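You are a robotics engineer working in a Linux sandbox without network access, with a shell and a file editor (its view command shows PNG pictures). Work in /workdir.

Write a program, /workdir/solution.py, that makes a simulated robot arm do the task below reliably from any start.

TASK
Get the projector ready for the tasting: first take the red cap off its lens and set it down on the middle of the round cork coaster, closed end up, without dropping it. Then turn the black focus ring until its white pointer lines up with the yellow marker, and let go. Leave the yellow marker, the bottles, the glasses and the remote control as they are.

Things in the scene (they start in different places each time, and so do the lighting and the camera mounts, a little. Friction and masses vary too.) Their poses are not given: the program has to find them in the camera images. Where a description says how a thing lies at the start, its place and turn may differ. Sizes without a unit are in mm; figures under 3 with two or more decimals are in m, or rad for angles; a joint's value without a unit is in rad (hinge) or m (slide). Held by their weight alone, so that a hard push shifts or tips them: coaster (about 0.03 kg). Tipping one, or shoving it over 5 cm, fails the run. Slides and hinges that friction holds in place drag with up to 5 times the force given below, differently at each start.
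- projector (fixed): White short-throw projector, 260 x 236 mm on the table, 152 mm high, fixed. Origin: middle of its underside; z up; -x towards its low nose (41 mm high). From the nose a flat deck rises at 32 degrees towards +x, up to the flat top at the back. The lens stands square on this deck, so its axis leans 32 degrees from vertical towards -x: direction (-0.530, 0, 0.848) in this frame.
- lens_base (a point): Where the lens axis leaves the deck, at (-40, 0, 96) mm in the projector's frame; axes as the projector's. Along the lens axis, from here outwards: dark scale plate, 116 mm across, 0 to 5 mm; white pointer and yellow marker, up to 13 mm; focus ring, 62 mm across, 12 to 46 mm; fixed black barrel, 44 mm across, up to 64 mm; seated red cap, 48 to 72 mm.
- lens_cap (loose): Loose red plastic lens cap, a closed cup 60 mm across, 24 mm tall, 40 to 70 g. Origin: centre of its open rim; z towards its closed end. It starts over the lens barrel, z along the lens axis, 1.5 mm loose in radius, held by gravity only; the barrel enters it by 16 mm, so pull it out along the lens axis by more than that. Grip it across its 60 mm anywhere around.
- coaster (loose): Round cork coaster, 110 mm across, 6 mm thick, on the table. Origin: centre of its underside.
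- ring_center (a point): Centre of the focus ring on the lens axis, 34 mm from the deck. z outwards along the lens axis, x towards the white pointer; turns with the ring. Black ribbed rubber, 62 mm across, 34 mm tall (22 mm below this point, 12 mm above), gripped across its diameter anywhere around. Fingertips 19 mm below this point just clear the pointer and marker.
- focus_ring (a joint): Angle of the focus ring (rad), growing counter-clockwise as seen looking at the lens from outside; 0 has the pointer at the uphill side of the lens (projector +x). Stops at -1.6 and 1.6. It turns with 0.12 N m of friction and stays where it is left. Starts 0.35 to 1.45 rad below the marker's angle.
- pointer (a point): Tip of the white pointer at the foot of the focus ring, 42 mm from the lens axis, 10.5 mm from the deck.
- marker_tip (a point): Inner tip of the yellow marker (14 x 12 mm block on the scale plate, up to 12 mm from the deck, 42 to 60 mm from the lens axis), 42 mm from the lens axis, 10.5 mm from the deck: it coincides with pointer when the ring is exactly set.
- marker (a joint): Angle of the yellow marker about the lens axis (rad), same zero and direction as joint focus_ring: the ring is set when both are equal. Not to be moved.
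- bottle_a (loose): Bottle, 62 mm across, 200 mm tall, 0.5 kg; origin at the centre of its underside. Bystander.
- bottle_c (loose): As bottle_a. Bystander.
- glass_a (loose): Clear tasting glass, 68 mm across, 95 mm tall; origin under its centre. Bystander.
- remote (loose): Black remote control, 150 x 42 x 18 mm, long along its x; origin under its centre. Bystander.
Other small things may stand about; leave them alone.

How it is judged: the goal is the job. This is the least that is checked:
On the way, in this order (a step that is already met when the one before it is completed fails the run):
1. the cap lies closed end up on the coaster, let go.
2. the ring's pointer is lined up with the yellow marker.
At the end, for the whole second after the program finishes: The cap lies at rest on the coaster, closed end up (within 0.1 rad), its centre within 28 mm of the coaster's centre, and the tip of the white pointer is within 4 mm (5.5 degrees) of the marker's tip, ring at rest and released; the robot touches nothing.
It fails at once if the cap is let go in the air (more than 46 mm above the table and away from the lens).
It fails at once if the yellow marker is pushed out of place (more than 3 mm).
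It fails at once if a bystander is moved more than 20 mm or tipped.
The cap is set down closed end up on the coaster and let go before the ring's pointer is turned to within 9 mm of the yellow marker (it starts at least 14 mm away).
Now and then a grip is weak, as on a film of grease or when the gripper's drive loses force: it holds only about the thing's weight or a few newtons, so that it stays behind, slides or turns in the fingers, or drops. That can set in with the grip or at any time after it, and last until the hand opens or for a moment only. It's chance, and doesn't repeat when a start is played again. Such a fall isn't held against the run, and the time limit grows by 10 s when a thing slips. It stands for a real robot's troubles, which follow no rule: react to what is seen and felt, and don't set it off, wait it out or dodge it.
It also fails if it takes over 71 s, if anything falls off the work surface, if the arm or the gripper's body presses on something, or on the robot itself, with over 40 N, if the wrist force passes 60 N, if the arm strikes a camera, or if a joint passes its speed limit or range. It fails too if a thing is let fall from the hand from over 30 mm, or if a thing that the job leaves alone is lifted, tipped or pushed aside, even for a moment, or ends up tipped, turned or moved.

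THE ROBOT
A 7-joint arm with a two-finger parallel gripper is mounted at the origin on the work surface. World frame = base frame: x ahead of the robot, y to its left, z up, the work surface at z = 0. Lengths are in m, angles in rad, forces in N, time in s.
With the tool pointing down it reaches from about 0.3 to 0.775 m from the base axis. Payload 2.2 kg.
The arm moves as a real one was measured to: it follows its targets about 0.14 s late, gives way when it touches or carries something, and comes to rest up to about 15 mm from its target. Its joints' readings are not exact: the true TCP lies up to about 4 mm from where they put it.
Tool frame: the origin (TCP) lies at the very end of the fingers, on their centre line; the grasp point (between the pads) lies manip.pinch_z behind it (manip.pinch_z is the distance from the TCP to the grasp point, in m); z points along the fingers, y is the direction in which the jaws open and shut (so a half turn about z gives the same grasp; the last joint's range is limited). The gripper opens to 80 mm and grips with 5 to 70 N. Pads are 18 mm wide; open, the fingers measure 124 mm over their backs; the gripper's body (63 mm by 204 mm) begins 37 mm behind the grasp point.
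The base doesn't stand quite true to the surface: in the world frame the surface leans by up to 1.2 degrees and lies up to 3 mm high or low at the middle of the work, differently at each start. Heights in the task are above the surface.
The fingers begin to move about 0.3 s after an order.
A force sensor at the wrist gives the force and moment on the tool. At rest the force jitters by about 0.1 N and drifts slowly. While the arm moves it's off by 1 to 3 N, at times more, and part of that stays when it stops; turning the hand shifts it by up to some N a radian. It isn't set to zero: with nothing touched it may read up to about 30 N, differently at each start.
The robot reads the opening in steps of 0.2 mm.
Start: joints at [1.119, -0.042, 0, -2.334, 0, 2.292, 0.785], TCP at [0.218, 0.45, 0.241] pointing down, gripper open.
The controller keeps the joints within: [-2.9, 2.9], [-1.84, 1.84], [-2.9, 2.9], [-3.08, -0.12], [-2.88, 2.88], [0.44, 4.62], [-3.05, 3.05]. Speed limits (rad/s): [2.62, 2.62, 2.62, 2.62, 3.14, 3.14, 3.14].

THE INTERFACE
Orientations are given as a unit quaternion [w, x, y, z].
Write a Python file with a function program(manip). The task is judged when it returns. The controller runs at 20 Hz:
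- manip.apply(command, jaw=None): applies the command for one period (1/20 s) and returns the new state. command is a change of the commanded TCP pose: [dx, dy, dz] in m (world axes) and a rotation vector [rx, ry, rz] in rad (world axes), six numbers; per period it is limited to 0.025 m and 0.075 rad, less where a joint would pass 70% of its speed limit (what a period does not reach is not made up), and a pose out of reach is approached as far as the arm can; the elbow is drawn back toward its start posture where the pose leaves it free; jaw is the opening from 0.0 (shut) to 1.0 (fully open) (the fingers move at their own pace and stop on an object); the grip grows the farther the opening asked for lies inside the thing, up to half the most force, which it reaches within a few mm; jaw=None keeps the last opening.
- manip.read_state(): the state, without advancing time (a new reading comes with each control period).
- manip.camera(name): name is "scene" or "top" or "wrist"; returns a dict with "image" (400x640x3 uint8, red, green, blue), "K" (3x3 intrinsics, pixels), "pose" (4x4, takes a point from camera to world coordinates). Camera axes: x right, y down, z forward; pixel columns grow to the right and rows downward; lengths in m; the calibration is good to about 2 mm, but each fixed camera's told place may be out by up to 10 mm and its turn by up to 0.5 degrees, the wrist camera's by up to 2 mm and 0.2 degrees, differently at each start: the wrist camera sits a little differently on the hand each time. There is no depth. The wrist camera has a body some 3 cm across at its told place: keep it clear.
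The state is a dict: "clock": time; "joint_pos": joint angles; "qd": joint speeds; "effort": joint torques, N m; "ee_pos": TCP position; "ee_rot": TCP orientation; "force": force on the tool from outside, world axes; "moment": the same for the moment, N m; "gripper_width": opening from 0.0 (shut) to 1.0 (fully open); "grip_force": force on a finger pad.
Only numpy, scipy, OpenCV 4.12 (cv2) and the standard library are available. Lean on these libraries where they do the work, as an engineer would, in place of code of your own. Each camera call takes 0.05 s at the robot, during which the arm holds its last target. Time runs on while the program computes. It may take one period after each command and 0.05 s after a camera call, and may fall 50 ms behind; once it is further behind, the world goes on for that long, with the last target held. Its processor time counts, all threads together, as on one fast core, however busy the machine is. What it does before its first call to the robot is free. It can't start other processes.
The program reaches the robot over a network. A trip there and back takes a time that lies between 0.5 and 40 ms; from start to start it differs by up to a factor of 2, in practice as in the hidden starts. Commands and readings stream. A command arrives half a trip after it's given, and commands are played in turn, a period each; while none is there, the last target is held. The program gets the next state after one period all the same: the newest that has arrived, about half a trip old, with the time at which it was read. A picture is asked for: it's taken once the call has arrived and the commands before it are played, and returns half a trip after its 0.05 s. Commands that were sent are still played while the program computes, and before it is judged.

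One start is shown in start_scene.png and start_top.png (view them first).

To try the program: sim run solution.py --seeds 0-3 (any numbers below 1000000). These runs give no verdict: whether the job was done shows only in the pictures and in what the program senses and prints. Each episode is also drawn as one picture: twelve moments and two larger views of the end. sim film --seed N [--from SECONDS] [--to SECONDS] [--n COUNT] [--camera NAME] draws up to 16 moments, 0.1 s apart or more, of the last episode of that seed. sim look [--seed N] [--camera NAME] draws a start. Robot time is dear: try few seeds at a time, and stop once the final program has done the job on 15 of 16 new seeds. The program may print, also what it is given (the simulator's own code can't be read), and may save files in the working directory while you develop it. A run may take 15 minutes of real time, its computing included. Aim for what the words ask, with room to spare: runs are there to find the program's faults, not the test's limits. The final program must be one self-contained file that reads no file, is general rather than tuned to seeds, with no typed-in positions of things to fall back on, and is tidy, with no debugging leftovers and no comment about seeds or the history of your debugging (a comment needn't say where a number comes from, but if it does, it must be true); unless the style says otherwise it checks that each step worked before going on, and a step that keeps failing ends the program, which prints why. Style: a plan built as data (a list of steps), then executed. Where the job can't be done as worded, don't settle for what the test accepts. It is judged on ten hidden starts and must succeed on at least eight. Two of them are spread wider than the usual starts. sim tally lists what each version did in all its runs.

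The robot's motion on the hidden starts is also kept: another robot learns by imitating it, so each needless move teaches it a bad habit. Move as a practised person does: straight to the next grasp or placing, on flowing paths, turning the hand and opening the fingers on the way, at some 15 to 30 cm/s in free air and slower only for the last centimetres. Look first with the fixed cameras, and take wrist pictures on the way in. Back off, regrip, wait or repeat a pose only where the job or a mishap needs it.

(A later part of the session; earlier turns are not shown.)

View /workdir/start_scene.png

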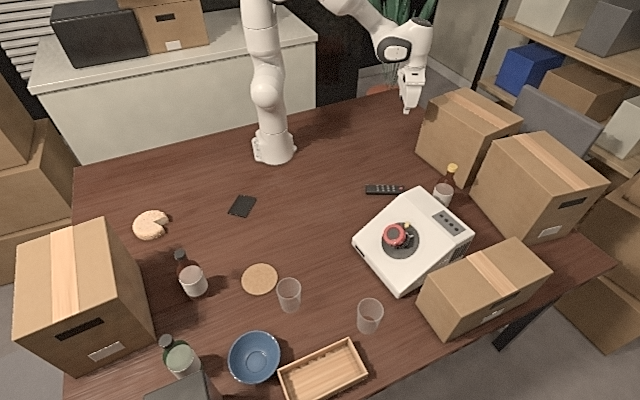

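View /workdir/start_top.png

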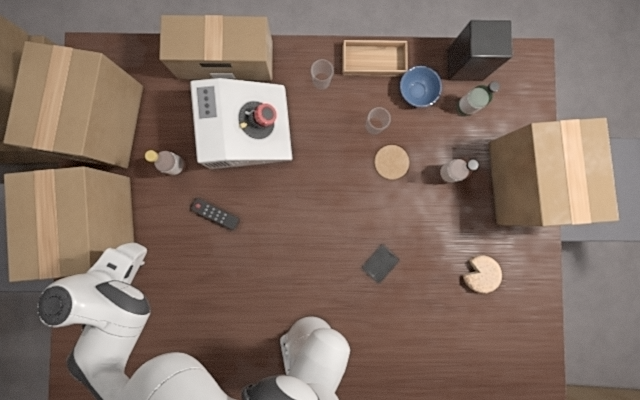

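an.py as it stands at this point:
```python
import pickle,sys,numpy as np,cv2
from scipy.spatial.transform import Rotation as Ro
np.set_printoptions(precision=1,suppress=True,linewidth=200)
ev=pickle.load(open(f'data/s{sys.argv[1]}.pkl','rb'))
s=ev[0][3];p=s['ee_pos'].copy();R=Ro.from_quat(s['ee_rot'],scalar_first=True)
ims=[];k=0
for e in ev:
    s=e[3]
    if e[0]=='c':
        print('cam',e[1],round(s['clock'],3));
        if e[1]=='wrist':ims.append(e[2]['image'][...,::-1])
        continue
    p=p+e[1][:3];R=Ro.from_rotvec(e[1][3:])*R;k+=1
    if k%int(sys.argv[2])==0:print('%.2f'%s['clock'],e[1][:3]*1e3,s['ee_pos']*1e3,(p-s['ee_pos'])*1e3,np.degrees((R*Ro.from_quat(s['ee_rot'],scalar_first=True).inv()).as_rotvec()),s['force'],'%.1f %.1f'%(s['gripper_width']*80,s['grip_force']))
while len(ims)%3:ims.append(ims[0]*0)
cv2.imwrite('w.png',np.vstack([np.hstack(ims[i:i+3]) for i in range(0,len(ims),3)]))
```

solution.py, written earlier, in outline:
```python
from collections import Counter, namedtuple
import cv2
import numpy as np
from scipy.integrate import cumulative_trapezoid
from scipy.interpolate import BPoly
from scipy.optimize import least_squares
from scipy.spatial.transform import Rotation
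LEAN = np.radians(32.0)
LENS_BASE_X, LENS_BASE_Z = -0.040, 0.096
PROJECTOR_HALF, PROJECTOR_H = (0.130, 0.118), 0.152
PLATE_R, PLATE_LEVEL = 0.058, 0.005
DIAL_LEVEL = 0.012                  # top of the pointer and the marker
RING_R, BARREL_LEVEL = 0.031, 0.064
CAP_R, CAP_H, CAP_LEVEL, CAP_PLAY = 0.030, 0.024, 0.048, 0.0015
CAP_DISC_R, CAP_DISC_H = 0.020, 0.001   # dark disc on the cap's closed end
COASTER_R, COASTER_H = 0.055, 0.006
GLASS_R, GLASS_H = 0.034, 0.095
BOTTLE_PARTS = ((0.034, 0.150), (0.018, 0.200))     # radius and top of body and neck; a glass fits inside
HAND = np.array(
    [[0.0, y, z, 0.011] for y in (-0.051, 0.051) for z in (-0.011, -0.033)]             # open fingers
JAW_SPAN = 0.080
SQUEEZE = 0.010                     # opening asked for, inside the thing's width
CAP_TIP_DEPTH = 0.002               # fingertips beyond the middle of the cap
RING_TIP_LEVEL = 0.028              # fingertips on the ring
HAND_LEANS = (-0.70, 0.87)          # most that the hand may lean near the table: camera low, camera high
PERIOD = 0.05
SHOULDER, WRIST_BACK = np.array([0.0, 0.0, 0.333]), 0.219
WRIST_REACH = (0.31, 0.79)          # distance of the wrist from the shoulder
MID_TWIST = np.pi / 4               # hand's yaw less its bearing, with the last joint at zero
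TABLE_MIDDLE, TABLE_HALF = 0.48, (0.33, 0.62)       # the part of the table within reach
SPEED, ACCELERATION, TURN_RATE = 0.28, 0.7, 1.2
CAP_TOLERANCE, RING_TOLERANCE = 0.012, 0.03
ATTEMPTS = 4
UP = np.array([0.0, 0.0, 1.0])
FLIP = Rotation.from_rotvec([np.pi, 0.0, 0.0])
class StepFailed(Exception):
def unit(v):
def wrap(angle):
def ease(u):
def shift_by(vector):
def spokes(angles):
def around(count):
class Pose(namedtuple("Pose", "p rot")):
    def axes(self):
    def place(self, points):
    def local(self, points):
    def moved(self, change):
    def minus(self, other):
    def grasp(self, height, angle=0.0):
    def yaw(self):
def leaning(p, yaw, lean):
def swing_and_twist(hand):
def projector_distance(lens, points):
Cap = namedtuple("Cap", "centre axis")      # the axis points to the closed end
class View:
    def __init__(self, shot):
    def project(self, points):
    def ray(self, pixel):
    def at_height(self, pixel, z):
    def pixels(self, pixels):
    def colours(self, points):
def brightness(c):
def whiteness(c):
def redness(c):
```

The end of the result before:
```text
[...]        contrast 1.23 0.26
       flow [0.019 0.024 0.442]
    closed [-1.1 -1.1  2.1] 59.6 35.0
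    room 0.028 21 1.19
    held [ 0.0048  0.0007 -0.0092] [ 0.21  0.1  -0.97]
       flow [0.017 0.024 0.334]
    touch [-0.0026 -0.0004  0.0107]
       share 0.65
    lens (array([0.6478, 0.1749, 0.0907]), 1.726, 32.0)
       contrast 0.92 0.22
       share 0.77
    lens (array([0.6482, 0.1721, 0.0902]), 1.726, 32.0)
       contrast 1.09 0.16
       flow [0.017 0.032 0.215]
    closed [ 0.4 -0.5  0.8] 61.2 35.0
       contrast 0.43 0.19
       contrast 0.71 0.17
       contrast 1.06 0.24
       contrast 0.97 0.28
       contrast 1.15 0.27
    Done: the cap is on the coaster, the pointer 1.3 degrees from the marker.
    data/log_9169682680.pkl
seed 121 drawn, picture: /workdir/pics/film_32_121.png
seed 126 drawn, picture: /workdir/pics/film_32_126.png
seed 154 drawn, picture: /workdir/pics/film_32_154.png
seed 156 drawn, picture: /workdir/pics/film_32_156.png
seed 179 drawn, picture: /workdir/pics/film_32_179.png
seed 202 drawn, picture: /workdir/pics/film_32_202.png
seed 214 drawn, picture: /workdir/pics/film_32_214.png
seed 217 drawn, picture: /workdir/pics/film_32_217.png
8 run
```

```bash
cd /workdir; grep -A60 'seed 179' last.txt | grep -e dial; python3 an.py 121 1 | sed -n 72,125p | cut -c1-130; sim film --seed 121 --from 9.0 --to 14 --n 12 --camera scene; cat > w2.py <<'E'
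import pickle,sys,cv2,numpy as np
L=[]
for s in sys.argv[1:]:
    c=[e[2]['image'][...,::-1] for e in pickle.load(open(f'data/s{s}.pkl','rb')) if e[0]=='c' and e[1]=='wrist']
    L.append(np.hstack([c[1],c[-2],c[-1]]))
cv2.imwrite('w.png',np.vstack(L))
E
python3 w2.py 179 217 214 154
```

View /workdir/pics/film_32_121.png

View /workdir/w.png

```text
    dial [-0.775  0.398]
    dial [-0.506  0.412]
    dial [0.095 0.41 ]
    dial [0.422 0.397]
    dial [0.453 0.41 ]
3.74 [-0.5  0.1  0.1] [524.5  50.6 142.2] [12.7  1.8 -6.4] [-0.5 -0.3 -0.5] [-5.2 -6.7 -0.6] 80.0 0.0
3.79 [-0.2 -0.3  0. ] [524.7  50.9 142.3] [12.3  1.3 -6.4] [-0.7 -0.3 -0.5] [-5.4 -6.1 -0.4] 77.8 0.0
3.84 [-0.1 -0.3 -0.1] [524.9  51.  142.4] [12.   0.9 -6.7] [-0.8 -0.3 -0.5] [-5.7 -6.2 -0.3] 73.9 0.0
3.89 [-0.4  0.  -0.1] [525.1  51.1 142.6] [11.4  0.7 -7. ] [-0.9 -0.3 -0.5] [-5.5 -6.  -0.5] 69.2 0.0
3.94 [-0.4 -0.3  0.1] [525.2  51.3 142.8] [10.8  0.3 -7. ] [-0.9 -0.3 -0.5] [-6.1 -5.7 -0.4] 64.4 0.2
3.99 [0. 0. 0.] [524.3  52.1 142.4] [11.7 -0.5 -6.6] [-0.8 -0.4 -0.6] [-12.5 -10.3   9. ] 59.7 34.5
4.04 [0. 0. 0.] [524.3  52.1 142.4] [11.7 -0.5 -6.7] [-0.7 -0.5 -0.6] [-14.1  -9.8   6.2] 59.6 35.0
4.09 [-0.4 -0.7  1.3] [524.3  52.1 142.4] [11.3 -1.3 -5.4] [-0.7 -0.5 -0.6] [-12.6  -9.4   4.2] 59.6 35.0
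4.14 [-0.4 -0.7  1.3] [524.3  52.1 142.5] [10.9 -2.  -4.2] [-0.6 -0.5 -0.6] [-10.6  -7.8   1.8] 59.6 35.0
4.19 [-0.9 -1.7  3.1] [524.3  52.1 142.5] [10.  -3.6 -1.1] [-0.5 -0.5 -0.6] [-8.2 -5.8 -0.7] 59.6 26.2
4.24 [-1.3 -2.2  4. ] [524.4  52.2 142.9] [ 8.6 -6.   2.5] [-0.4 -0.5 -0.6] [-8.  -5.2 -1.4] 60.3 6.6
4.29 [-1.7 -3.   4.4] [524.7  52.5 144.2] [ 6.6 -9.3  5.5] [-0.5 -0.4 -0.5] [-8.1 -5.1 -1.3] 60.3 5.2
4.34 [-2.  -3.6  4.3] [524.8  52.7 146.8] [  4.5 -13.2   7.2] [-0.6 -0.2 -0.5] [-7.4 -4.9 -1.5] 60.3 5.0
4.39 [-2.1 -3.8  4.9] [524.7  52.4 150.4] [  2.5 -16.7   8.5] [-0.9 -0.  -0.5] [-7.4 -4.9 -1.3] 60.1 5.0
4.44 [-2.1 -4.   6. ] [524.2  51.3 154.9] [  0.9 -19.5  10. ] [-1.4  0.1 -0.5] [-8.6 -3.8 -1. ] 59.4 5.0
4.49 [-2.3 -4.8  6.9] [523.3  49.5 160.2] [ -0.5 -22.6  11.6] [-2.   0.2 -0.4] [-7.3 -3.5 -1.5] 59.0 5.0
4.54 [-2.4 -6.5  7.7] [522.2  46.7 166.5] [ -1.8 -26.4  13.1] [-2.7  0.3 -0.3] [-5.7 -4.4 -2.2] 54.6 0.0
4.59 [-2.7 -8.3  8.2] [522.2  41.5 174.5] [ -4.5 -29.4  13.3] [-3.4  0.5  0.1] [-5.7 -6.  -1.7] 51.5 0.0
4.64 [-5.8 -6.8 -0.5] [521.9  34.5 183.5] [-10.1 -29.2   3.8] [-4.1  1.   0.5] [-4.4 -5.6 -1. ] 50.6 0.0
4.69 [-5.5 -0.7 -3.5] [520.7  26.1 191.9] [-14.4 -21.4  -8. ] [-4.7  1.5  0.8] [-4.6 -6.3  0.7] 50.3 0.0
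4.74 [-2.8  3.3 -1.8] [517.9  17.5 197.5] [-14.3  -9.6 -15.5] [-5.   1.9  1.3] [-5.5 -7.1  1. ] 50.1 0.0
4.79 [1.  3.4 3.7] [513.8  11.  200. ] [ -9.3   0.4 -14.3] [-5.1  2.   1.8] [-5.5 -8.1  1. ] 50.1 0.0
4.84 [ 2.8 -0.5  6.8] [509.6   7.8 200.6] [-2.2  3.  -8.1] [-4.9  1.7  2.1] [-5.8 -7.9  0.3] 50.1 0.0
4.89 [0. 0. 0.] [506.4   7.7 201.4] [ 1.   3.1 -8.8] [-4.5  1.4  1.7] [-6.  -6.7 -0.8] 50.1 0.0
4.94 [0. 0. 0.] [504.7   9.2 202.5] [  2.7   1.6 -10. ] [-4.1  1.3  1.2] [-5.9 -6.3 -0.2] 50.1 0.0
4.99 [0. 0. 0.] [504.   11.1 203.4] [  3.4  -0.2 -10.9] [-3.7  1.2  0.8] [-5.3 -6.  -0.2] 50.1 0.0
5.04 [0. 0. 0.] [503.7  12.8 203.7] [  3.7  -2.  -11.2] [-3.2  1.1  0.4] [-5.3 -6.   0.1] 50.1 0.0
5.09 [0. 0. 0.] [503.4  13.8 203.7] [  4.   -3.  -11.2] [-2.7  1.1  0.2] [-5.2 -5.8 -0.6] 50.1 0.0
5.14 [0. 0. 0.] [503.2  14.2 203.5] [  4.2  -3.4 -11. ] [-2.3  1.  -0. ] [-4.9 -6.2 -0.3] 50.1 0.0
5.19 [0. 0. 0.] [503.   14.1 203.2] [  4.4  -3.3 -10.7] [-2.   1.  -0.1] [-5.1 -6.  -0.5] 52.2 0.0
5.24 [0. 0. 0.] [502.8  13.8 202.9] [  4.6  -3.  -10.4] [-1.7  0.9 -0.1] [-5.3 -6.2 -0.3] 56.2 0.0
5.29 [0. 0. 0.] [502.7  13.5 202.6] [  4.7  -2.7 -10.1] [-1.6  0.9 -0.2] [-4.8 -6.3 -0.3] 60.8 0.0
5.34 [0. 0. 0.] [502.6  13.3 202.5] [  4.8  -2.5 -10. ] [-1.5  0.9 -0.2] [-5.1 -6.4 -0.6] 65.6 0.0
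5.39 [0. 0. 0.] [502.6  13.2 202.4] [ 4.8 -2.4 -9.9] [-1.4  0.9 -0.2] [-5.2 -6.3 -0.6] 70.5 0.0
5.44 [0. 0. 0.] [502.5  13.2 202.4] [ 4.9 -2.4 -9.8] [-1.4  0.8 -0.2] [-5.2 -6.3 -0.5] 75.5 0.0
5.49 [0. 0. 0.] [502.5  13.2 202.4] [ 4.9 -2.4 -9.8] [-1.4  0.8 -0.2] [-5.2 -6.2 -0.5] 78.4 0.0
cam wrist 5.55
5.60 [ 0.5  0.9 -1.5] [502.5  13.2 202.3] [  5.4  -1.5 -11.3] [-1.4  0.8 -0.2] [-5.2 -6.3 -0.6] 79.8 0.0
5.65 [ 1.   1.8 -2.7] [502.4  13.3 202.3] [  6.6   0.2 -13.9] [-1.4  0.8 -0.2] [-5.2 -6.4 -0.5] 80.0 0.0
5.70 [ 1.4  2.4 -3.4] [502.2  13.5 201.9] [  8.1   2.4 -16.8] [-1.2  0.7 -0.4] [-5.3 -6.3 -0.2] 80.0 0.0
5.75 [ 1.9  2.8 -3.6] [501.8  14.  200.4] [ 10.5   4.7 -19. ] [-0.9  0.5 -0.7] [-5.3 -6.7  0. ] 80.0 0.0
5.80 [ 2.4  3.2 -3.3] [501.3  15.  197.5] [ 13.3   7.  -19.4] [-0.6  0.1 -1.1] [-5.5 -6.1 -0.4] 80.0 0.0
5.85 [ 2.5  3.7 -3.6] [501.6  16.3 193.8] [ 15.6   9.4 -19.3] [ 0.  -0.2 -1.4] [-5.3 -7.   0.1] 80.0 0.0
5.90 [ 2.1  4.2 -4.7] [502.6  17.9 189.6] [ 16.7  12.  -19.8] [ 0.7 -0.4 -1.6] [-5.1 -6.5  0.4] 80.0 0.0
5.95 [ 2.4  3.8 -3.6] [504.   20.1 185. ] [ 17.7  13.6 -18.9] [ 1.2 -0.5 -1.6] [-5.5 -6.3 -0.3] 80.0 0.0
6.00 [ 1.9  3.2 -3.4] [505.5  22.9 180.5] [ 18.1  14.  -17.7] [ 1.7 -0.5 -1.5] [-5.1 -6.5 -1. ] 80.0 0.0
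6.05 [ 2.   2.6 -3.3] [507.   26.3 176.2] [ 18.6  13.2 -16.7] [ 2.4 -0.4 -1.4] [-5.2 -5.9 -0.6] 80.0 0.0
6.10 [ 2.1  1.8 -3.4] [508.4  30.2 172.4] [ 19.3  11.2 -16.4] [ 2.9 -0.4 -1.4] [-4.9 -5.7 -1.3] 80.0 0.0
6.15 [ 2.   1.3 -3.8] [509.9  33.9 169. ] [ 19.8   8.7 -16.8] [ 3.4 -0.4 -1.4] [-4.7 -6.1 -0.9] 80.0 0.0
6.20 [ 1.7  1.4 -4. ] [511.6  37.1 166. ] [ 19.9   6.9 -17.8] [ 3.6 -0.4 -1.3] [-4.9 -5.9 -0.9] 80.0 0.0
6.25 [ 1.3  1.9 -3.9] [513.3  39.5 163. ] [ 19.5   6.4 -18.7] [ 3.7 -0.4 -1.2] [-4.7 -5.9 -0.7] 80.0 0.0
6.30 [ 1.1  2.4 -3.3] [515.1  41.2 159.9] [ 18.8   7.1 -19. ] [ 3.5 -0.3 -1.1] [-4.  -6.3 -0.3] 80.0 0.0
6.35 [ 0.9  2.5 -2.7] [516.6  42.7 156.7] [ 18.2   8.1 -18.4] [ 3.2 -0.4 -0.8] [-4.7 -6.2 -0.4] 80.0 0.0
6.40 [ 1.   2.  -1.8] [517.9  44.2 153.5] [ 17.9   8.5 -17. ] [ 2.6 -0.5 -0.4] [-5.  -6.3 -0.7] 80.0 0.0
picture: /workdir/pics/part_0_121.png
```

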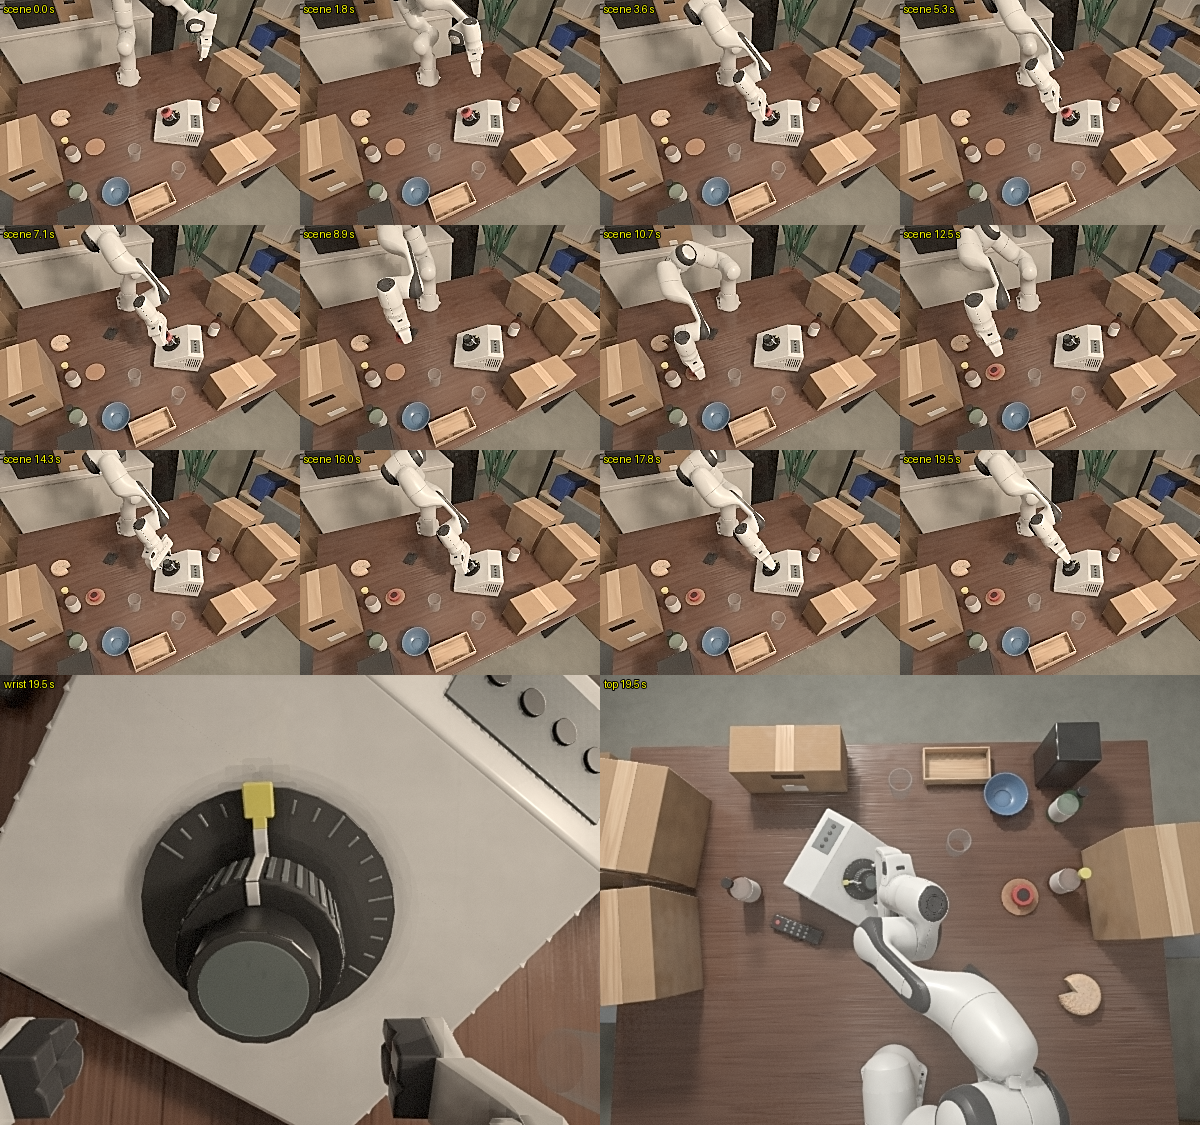

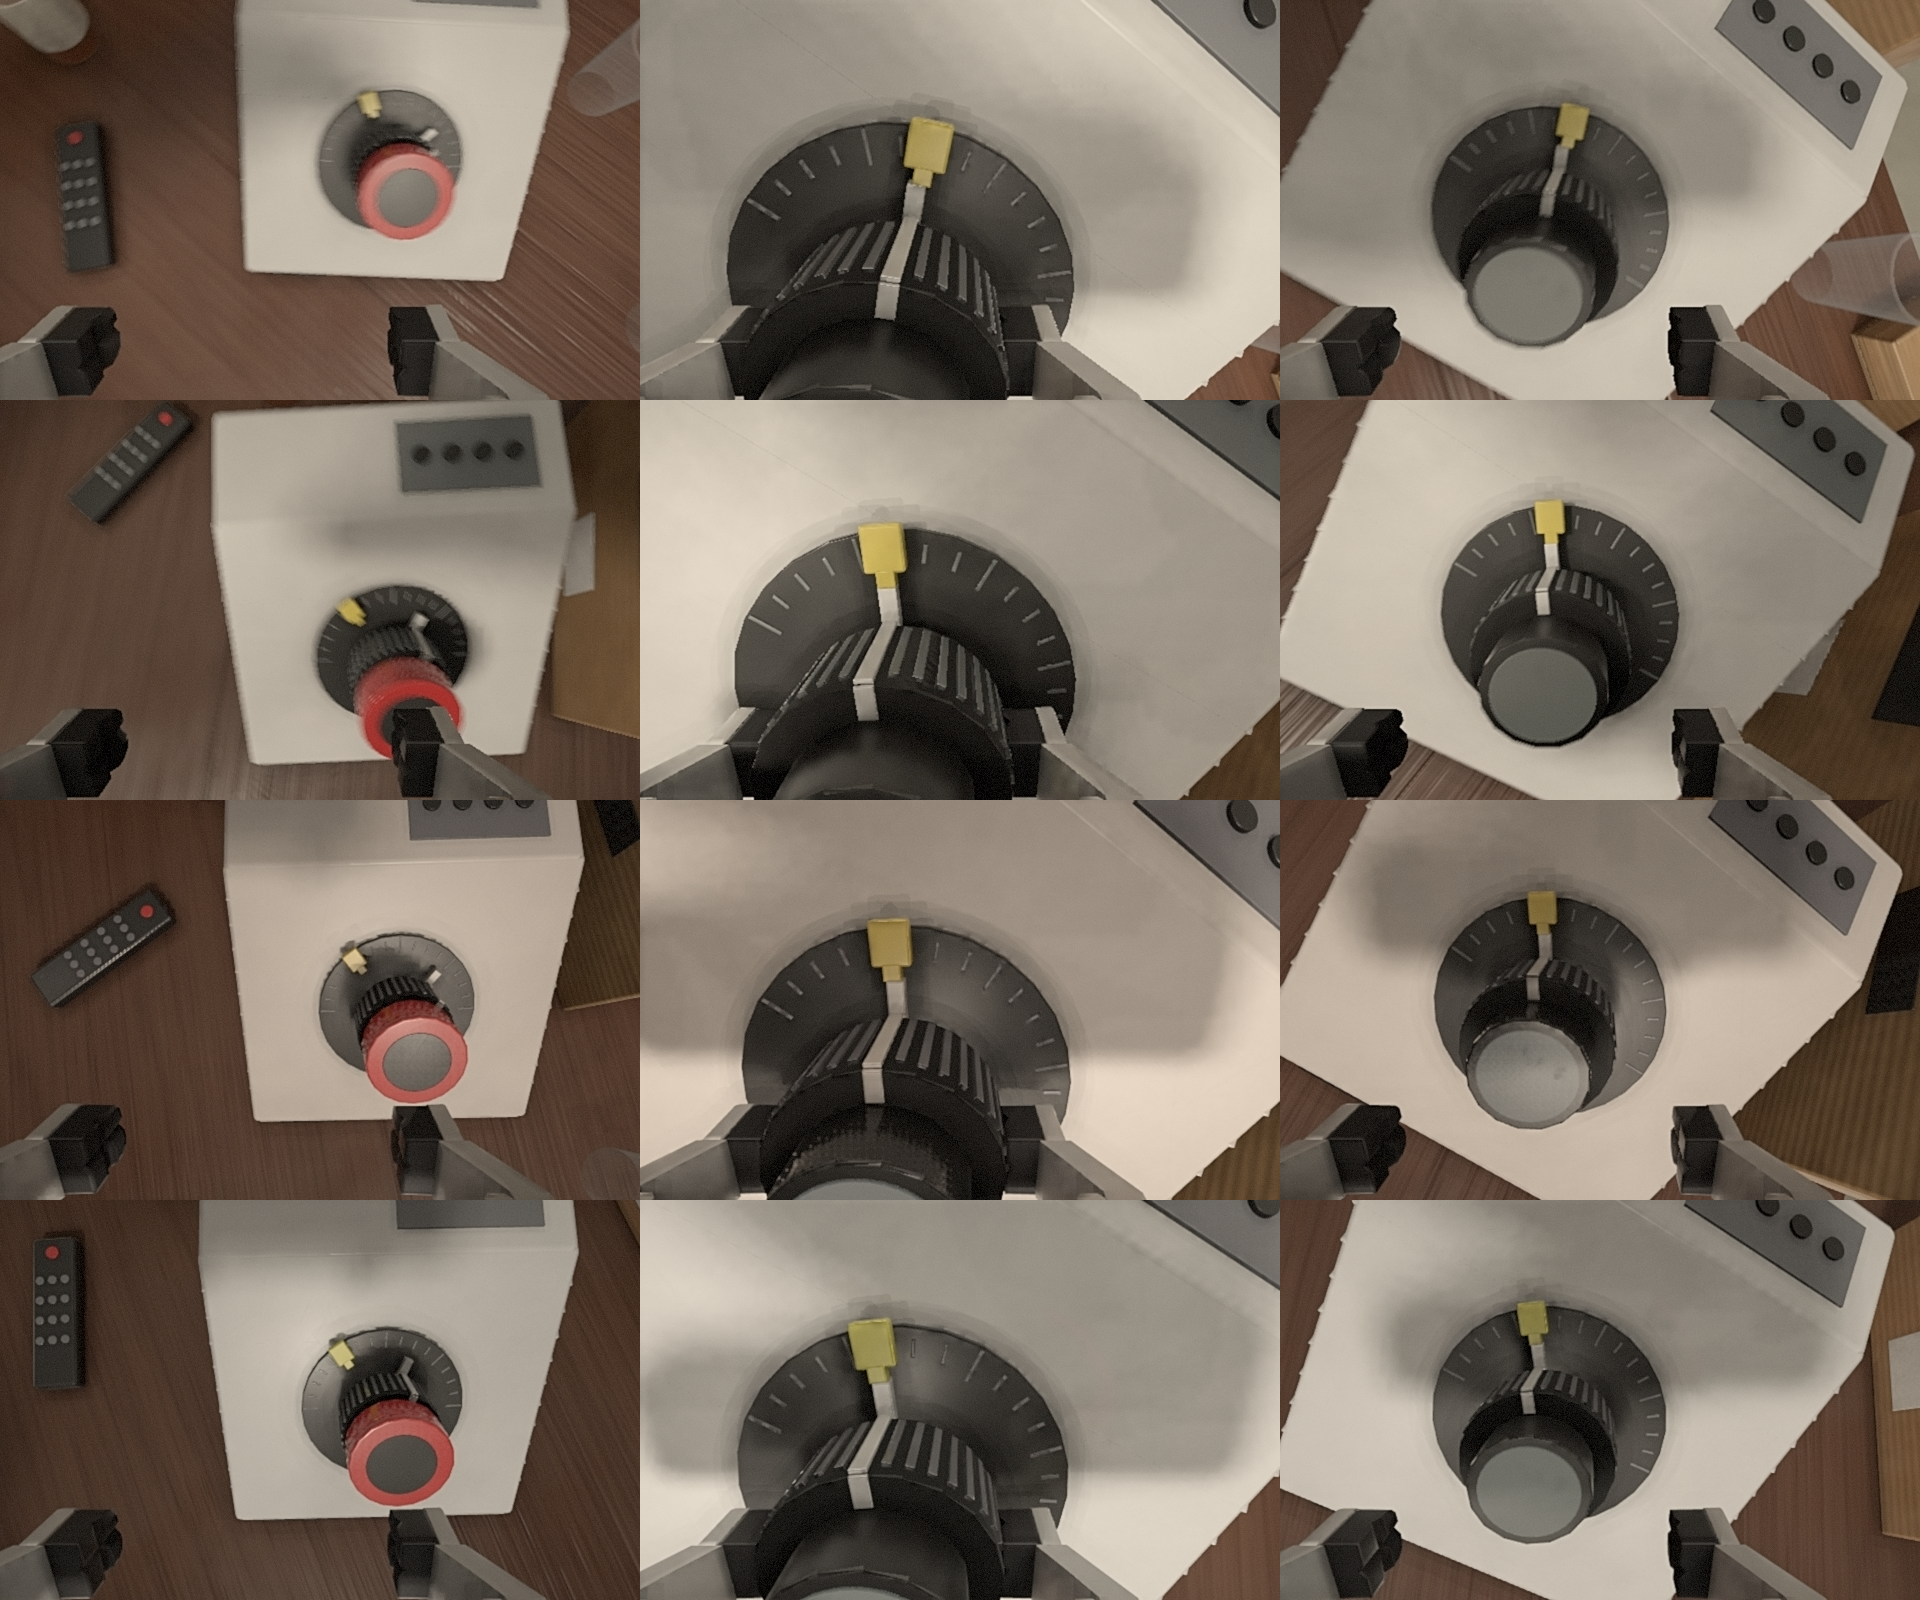

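```bash
cd /workdir; cat > v12.py <<'E'
import solution;from solution import *
import pickle,glob
solution.print=lambda *a:0
np.set_printoptions(precision=1,suppress=True,linewidth=200)
for sd in (2,3,4,5,9,126,154,156,179,202,214,217):
  ev=pickle.load(open(f'data/s{sd}.pkl','rb'));A=[e[3] for e in ev if e[0]=='a'];T=np.array([a['clock'] for a in A]);X=np.array([a['ee_pos'] for a in A])
  Vv=np.gradient(X,T,axis=0)
  C=[e for e in ev if e[0]=='c'];l=locate_lens(View([e for e in C if e[1]=='top'][0][2]))[0] if sd not in(154,214) else locate_lens(View(C[2][2]))[0]
  W=[e for e in C if e[1]=='wrist'][1:];R=[]
  c0=View(C[0][2]).pose;h0=Pose(C[0][3]['ee_pos'],Rotation.from_quat(np.roll(C[0][3]['ee_rot'],-1)));off=c0.local(h0.p)
  for i,e in enumerate(W):
    v=View(e[2]);f=refine_lens(v,l,i<2) if i not in(2,3,4) else None
    if f is None:continue
    if i<2:l=f
    t=e[3]['clock'];vel=np.array([np.interp(t-.03,T,c) for c in Vv.T]);hp=v.pose.place(off)
    R.append((i,f.p,vel,(hp-e[3]['ee_pos'])))
  ref=[r for r in R if np.linalg.norm(r[2])<.01][0][1];print(sd)
  for i,p,vel,dp in R:
    if i<7 or i==R[-1][0]:print('  ',i,l.axes@(p-ref)*1e3,l.axes@vel*1e3,'tau %.0f'%((p-ref)@vel/(vel@vel)*1e3),'pose-state %.0f ms'%(dp@vel/(vel@vel)*1e3))
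E
python3 v12.py
```

```text
2
   0 [-0.5 -2.3 -2.8] [-123.9 -213.9  -29.4] tau 10 pose-state -51 ms
   1 [ 0.6 -1.9 -2.3] [ -88.8 -138.  -149.5] tau 11 pose-state -52 ms
   5 [ 2.  -0.7 -1.7] [ 149.9  -47.7 -197.3] tau 11 pose-state -62 ms
   6 [ 1.2 -0.4 -1.4] [  66.5  -31.1 -173.8] tau 9 pose-state -52 ms
   11 [ 0.9 -1.8 -0.3] [-12.2  39.7 102.4] tau -9 pose-state -47 ms
3
   0 [ 0.1 -0.  -2.3] [-210.  -112.8   34.8] tau -2 pose-state -52 ms
   1 [ 0.7 -0.4 -1.8] [-101.8 -109.3 -124.7] tau 5 pose-state -62 ms
   5 [ 1.4 -0.2 -0.7] [ 171.6  -97.7 -162.9] tau 6 pose-state -53 ms
   6 [ 0.9 -0.2 -0.6] [  64.3  -57.7 -159.1] tau 5 pose-state -61 ms
   11 [ 0.6 -0.4 -0.4] [ 20.8   8.9 109.8] tau -2 pose-state -44 ms
4
   0 [ 0.7 -0.9 -2.7] [-140.5 -218.7  -48.5] tau 3 pose-state -52 ms
   1 [ 1.2 -0.8 -1.1] [ -82.1 -123.5 -190.5] tau 4 pose-state -53 ms
   5 [ 0.8 -0.  -0.8] [ 132.9  -54.8 -103.5] tau 6 pose-state -53 ms
   6 [ 0.7 -0.  -0.6] [  86.3  -33.1 -143.5] tau 5 pose-state -53 ms
   11 [ 0.3 -0.  -0.7] [-3.1 17.8 99.1] tau -7 pose-state -37 ms
5
   0 [-0.4  0.5 -2.3] [-101.8 -192.9  -78.8] tau 2 pose-state -52 ms
   1 [ 0.6  0.7 -1.6] [   0.8  -98.9 -107.8] tau 5 pose-state -50 ms
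   5 [ 1.   0.  -0.5] [ 157.9  106.  -144. ] tau 4 pose-state -62 ms
   6 [ 0.7 -0.1 -0.3] [  53.5   25.6 -158.3] tau 3 pose-state -52 ms
   11 [ 1.   0.8 -0.2] [ -4.5  33.7 128.4] tau -0 pose-state -47 ms
9
   0 [ 0.2 -1.  -1.8] [-173.4 -164.6   26.4] tau 1 pose-state -51 ms
   1 [ 0.9 -1.  -1.8] [-116.6 -118.9 -131.2] tau 6 pose-state -62 ms
   5 [ 2.3 -0.7 -1.5] [ 134.9  -67.1 -214.9] tau 10 pose-state -52 ms
   6 [ 1.3 -0.6 -0.9] [  53.7  -38.5 -174.7] tau 7 pose-state -52 ms
   13 [ 1.2 -0.3  0.4] [ 5.8 21.4 86.4] tau 5 pose-state -39 ms
126
   0 [-0.6 -3.  -1.7] [-223.3 -139.2   15.3] tau 8 pose-state -51 ms
   1 [ 0.3 -2.1 -1.8] [-120.5  -89.8 -125.2] tau 10 pose-state -61 ms
   5 [ 2.  -1.6 -2.9] [  72.6 -117.7 -226.4] tau 14 pose-state -52 ms
   6 [ 1.1 -0.9 -1.7] [  29.3  -56.1 -170.4] tau 11 pose-state -51 ms
   10 [ 0.3 -0.7  0.1] [ 8.7 10.5 93.4] tau 0 pose-state -42 ms
154
   0 [ 0.1  0.6 -1.4] [-156.7 -153.4   12.9] tau -3 pose-state -51 ms
   1 [-0.1  0.8 -1.7] [ -74.8  -80.6 -150.8] tau 6 pose-state -55 ms
   5 [ 1.5 -0.1 -0.4] [ 150.6   90.3 -166.2] tau 5 pose-state -62 ms
   6 [ 1.  -0.2 -0.3] [  38.8   34.1 -165.3] tau 3 pose-state -52 ms
   11 [ 0.1 -0.5 -0.2] [ -1.9  43.4 120.6] tau -3 pose-state -42 ms
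156
   0 [-1.  -0.5 -2.5] [-115.6 -180.7  -25.3] tau 6 pose-state -64 ms
   1 [-0.7 -0.1 -2.5] [ -51.5  -79.5 -173.9] tau 12 pose-state -54 ms
   5 [ 1.5  2.  -2.8] [  87.4  198.7 -147.1] tau 14 pose-state -53 ms
   6 [ 0.9  0.9 -1.5] [  34.1   96.7 -130.4] tau 11 pose-state -52 ms
   10 [ 0.8 -0.7  0.3] [ -9.   36.6 125.6] tau 0 pose-state -41 ms
179
   0 [ 0.5 -2.5 -5.3] [ -71.8 -203.2 -101.3] tau 18 pose-state -53 ms
   1 [ 1.2  0.1 -3.1] [   4.1  -53.1 -129.9] tau 20 pose-state -63 ms
   5 [ 2.6  6.6 -9.8] [  72.7  182.5 -178.5] tau 45 pose-state -52 ms
   6 [ 0.5  1.4 -3.5] [  13.    66.9 -172.8] tau 21 pose-state -52 ms
   11 [-1.   0.5  0.6] [-30.9  19.5  89.4] tau 10 pose-state -39 ms
202
   0 [-0.2 -1.6 -3.5] [-226.1 -101.3   28.8] tau 2 pose-state -61 ms
   1 [ 0.4 -1.7 -2.2] [-131.8  -62.9 -167.4] tau 9 pose-state -53 ms
   5 [ 0.9 -0.6 -0.6] [ 209.8 -136.2   -8.7] tau 4 pose-state -53 ms
   6 [ 0.7 -0.5 -1.2] [  70.9  -80.1 -137.5] tau 8 pose-state -53 ms
   10 [-0.  -1.9 -1.5] [ 9.1 12.5 93.1] tau -18 pose-state -38 ms
214
   0 [ 2.1 -0.3 -0.7] [-143.8 -219.5  -49.1] tau -3 pose-state -61 ms
   1 [ 2.  -0.6 -0.6] [ -49.1 -101.7 -168.8] tau 1 pose-state -52 ms
   5 [ 0.9 -0.2 -0.6] [ 114.     9.4 -224.9] tau 4 pose-state -62 ms
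   6 [ 0.6 -0.2 -0.3] [  31.7    5.5 -177.2] tau 2 pose-state -52 ms
   11 [ 0.9  0.3 -0.5] [-0.2 28.2 99. ] tau -4 pose-state -38 ms
217
   0 [-2.7 -5.6 -3.1] [-191.6 -183.6  -25.6] tau 23 pose-state -51 ms
   1 [-0.8 -3.1 -3.9] [-120.  -102.2 -139.8] tau 22 pose-state -52 ms
   5 [ 4.4 -0.7 -5.7] [ 129.1  -94.4 -206.7] tau 26 pose-state -52 ms
   6 [ 1.7 -0.5 -4.6] [  65.1  -49.2 -163.5] tau 27 pose-state -61 ms
   11 [ 1.2 -0.8  0.5] [ 3.7 13.  93.9] tau 5 pose-state -37 ms
```

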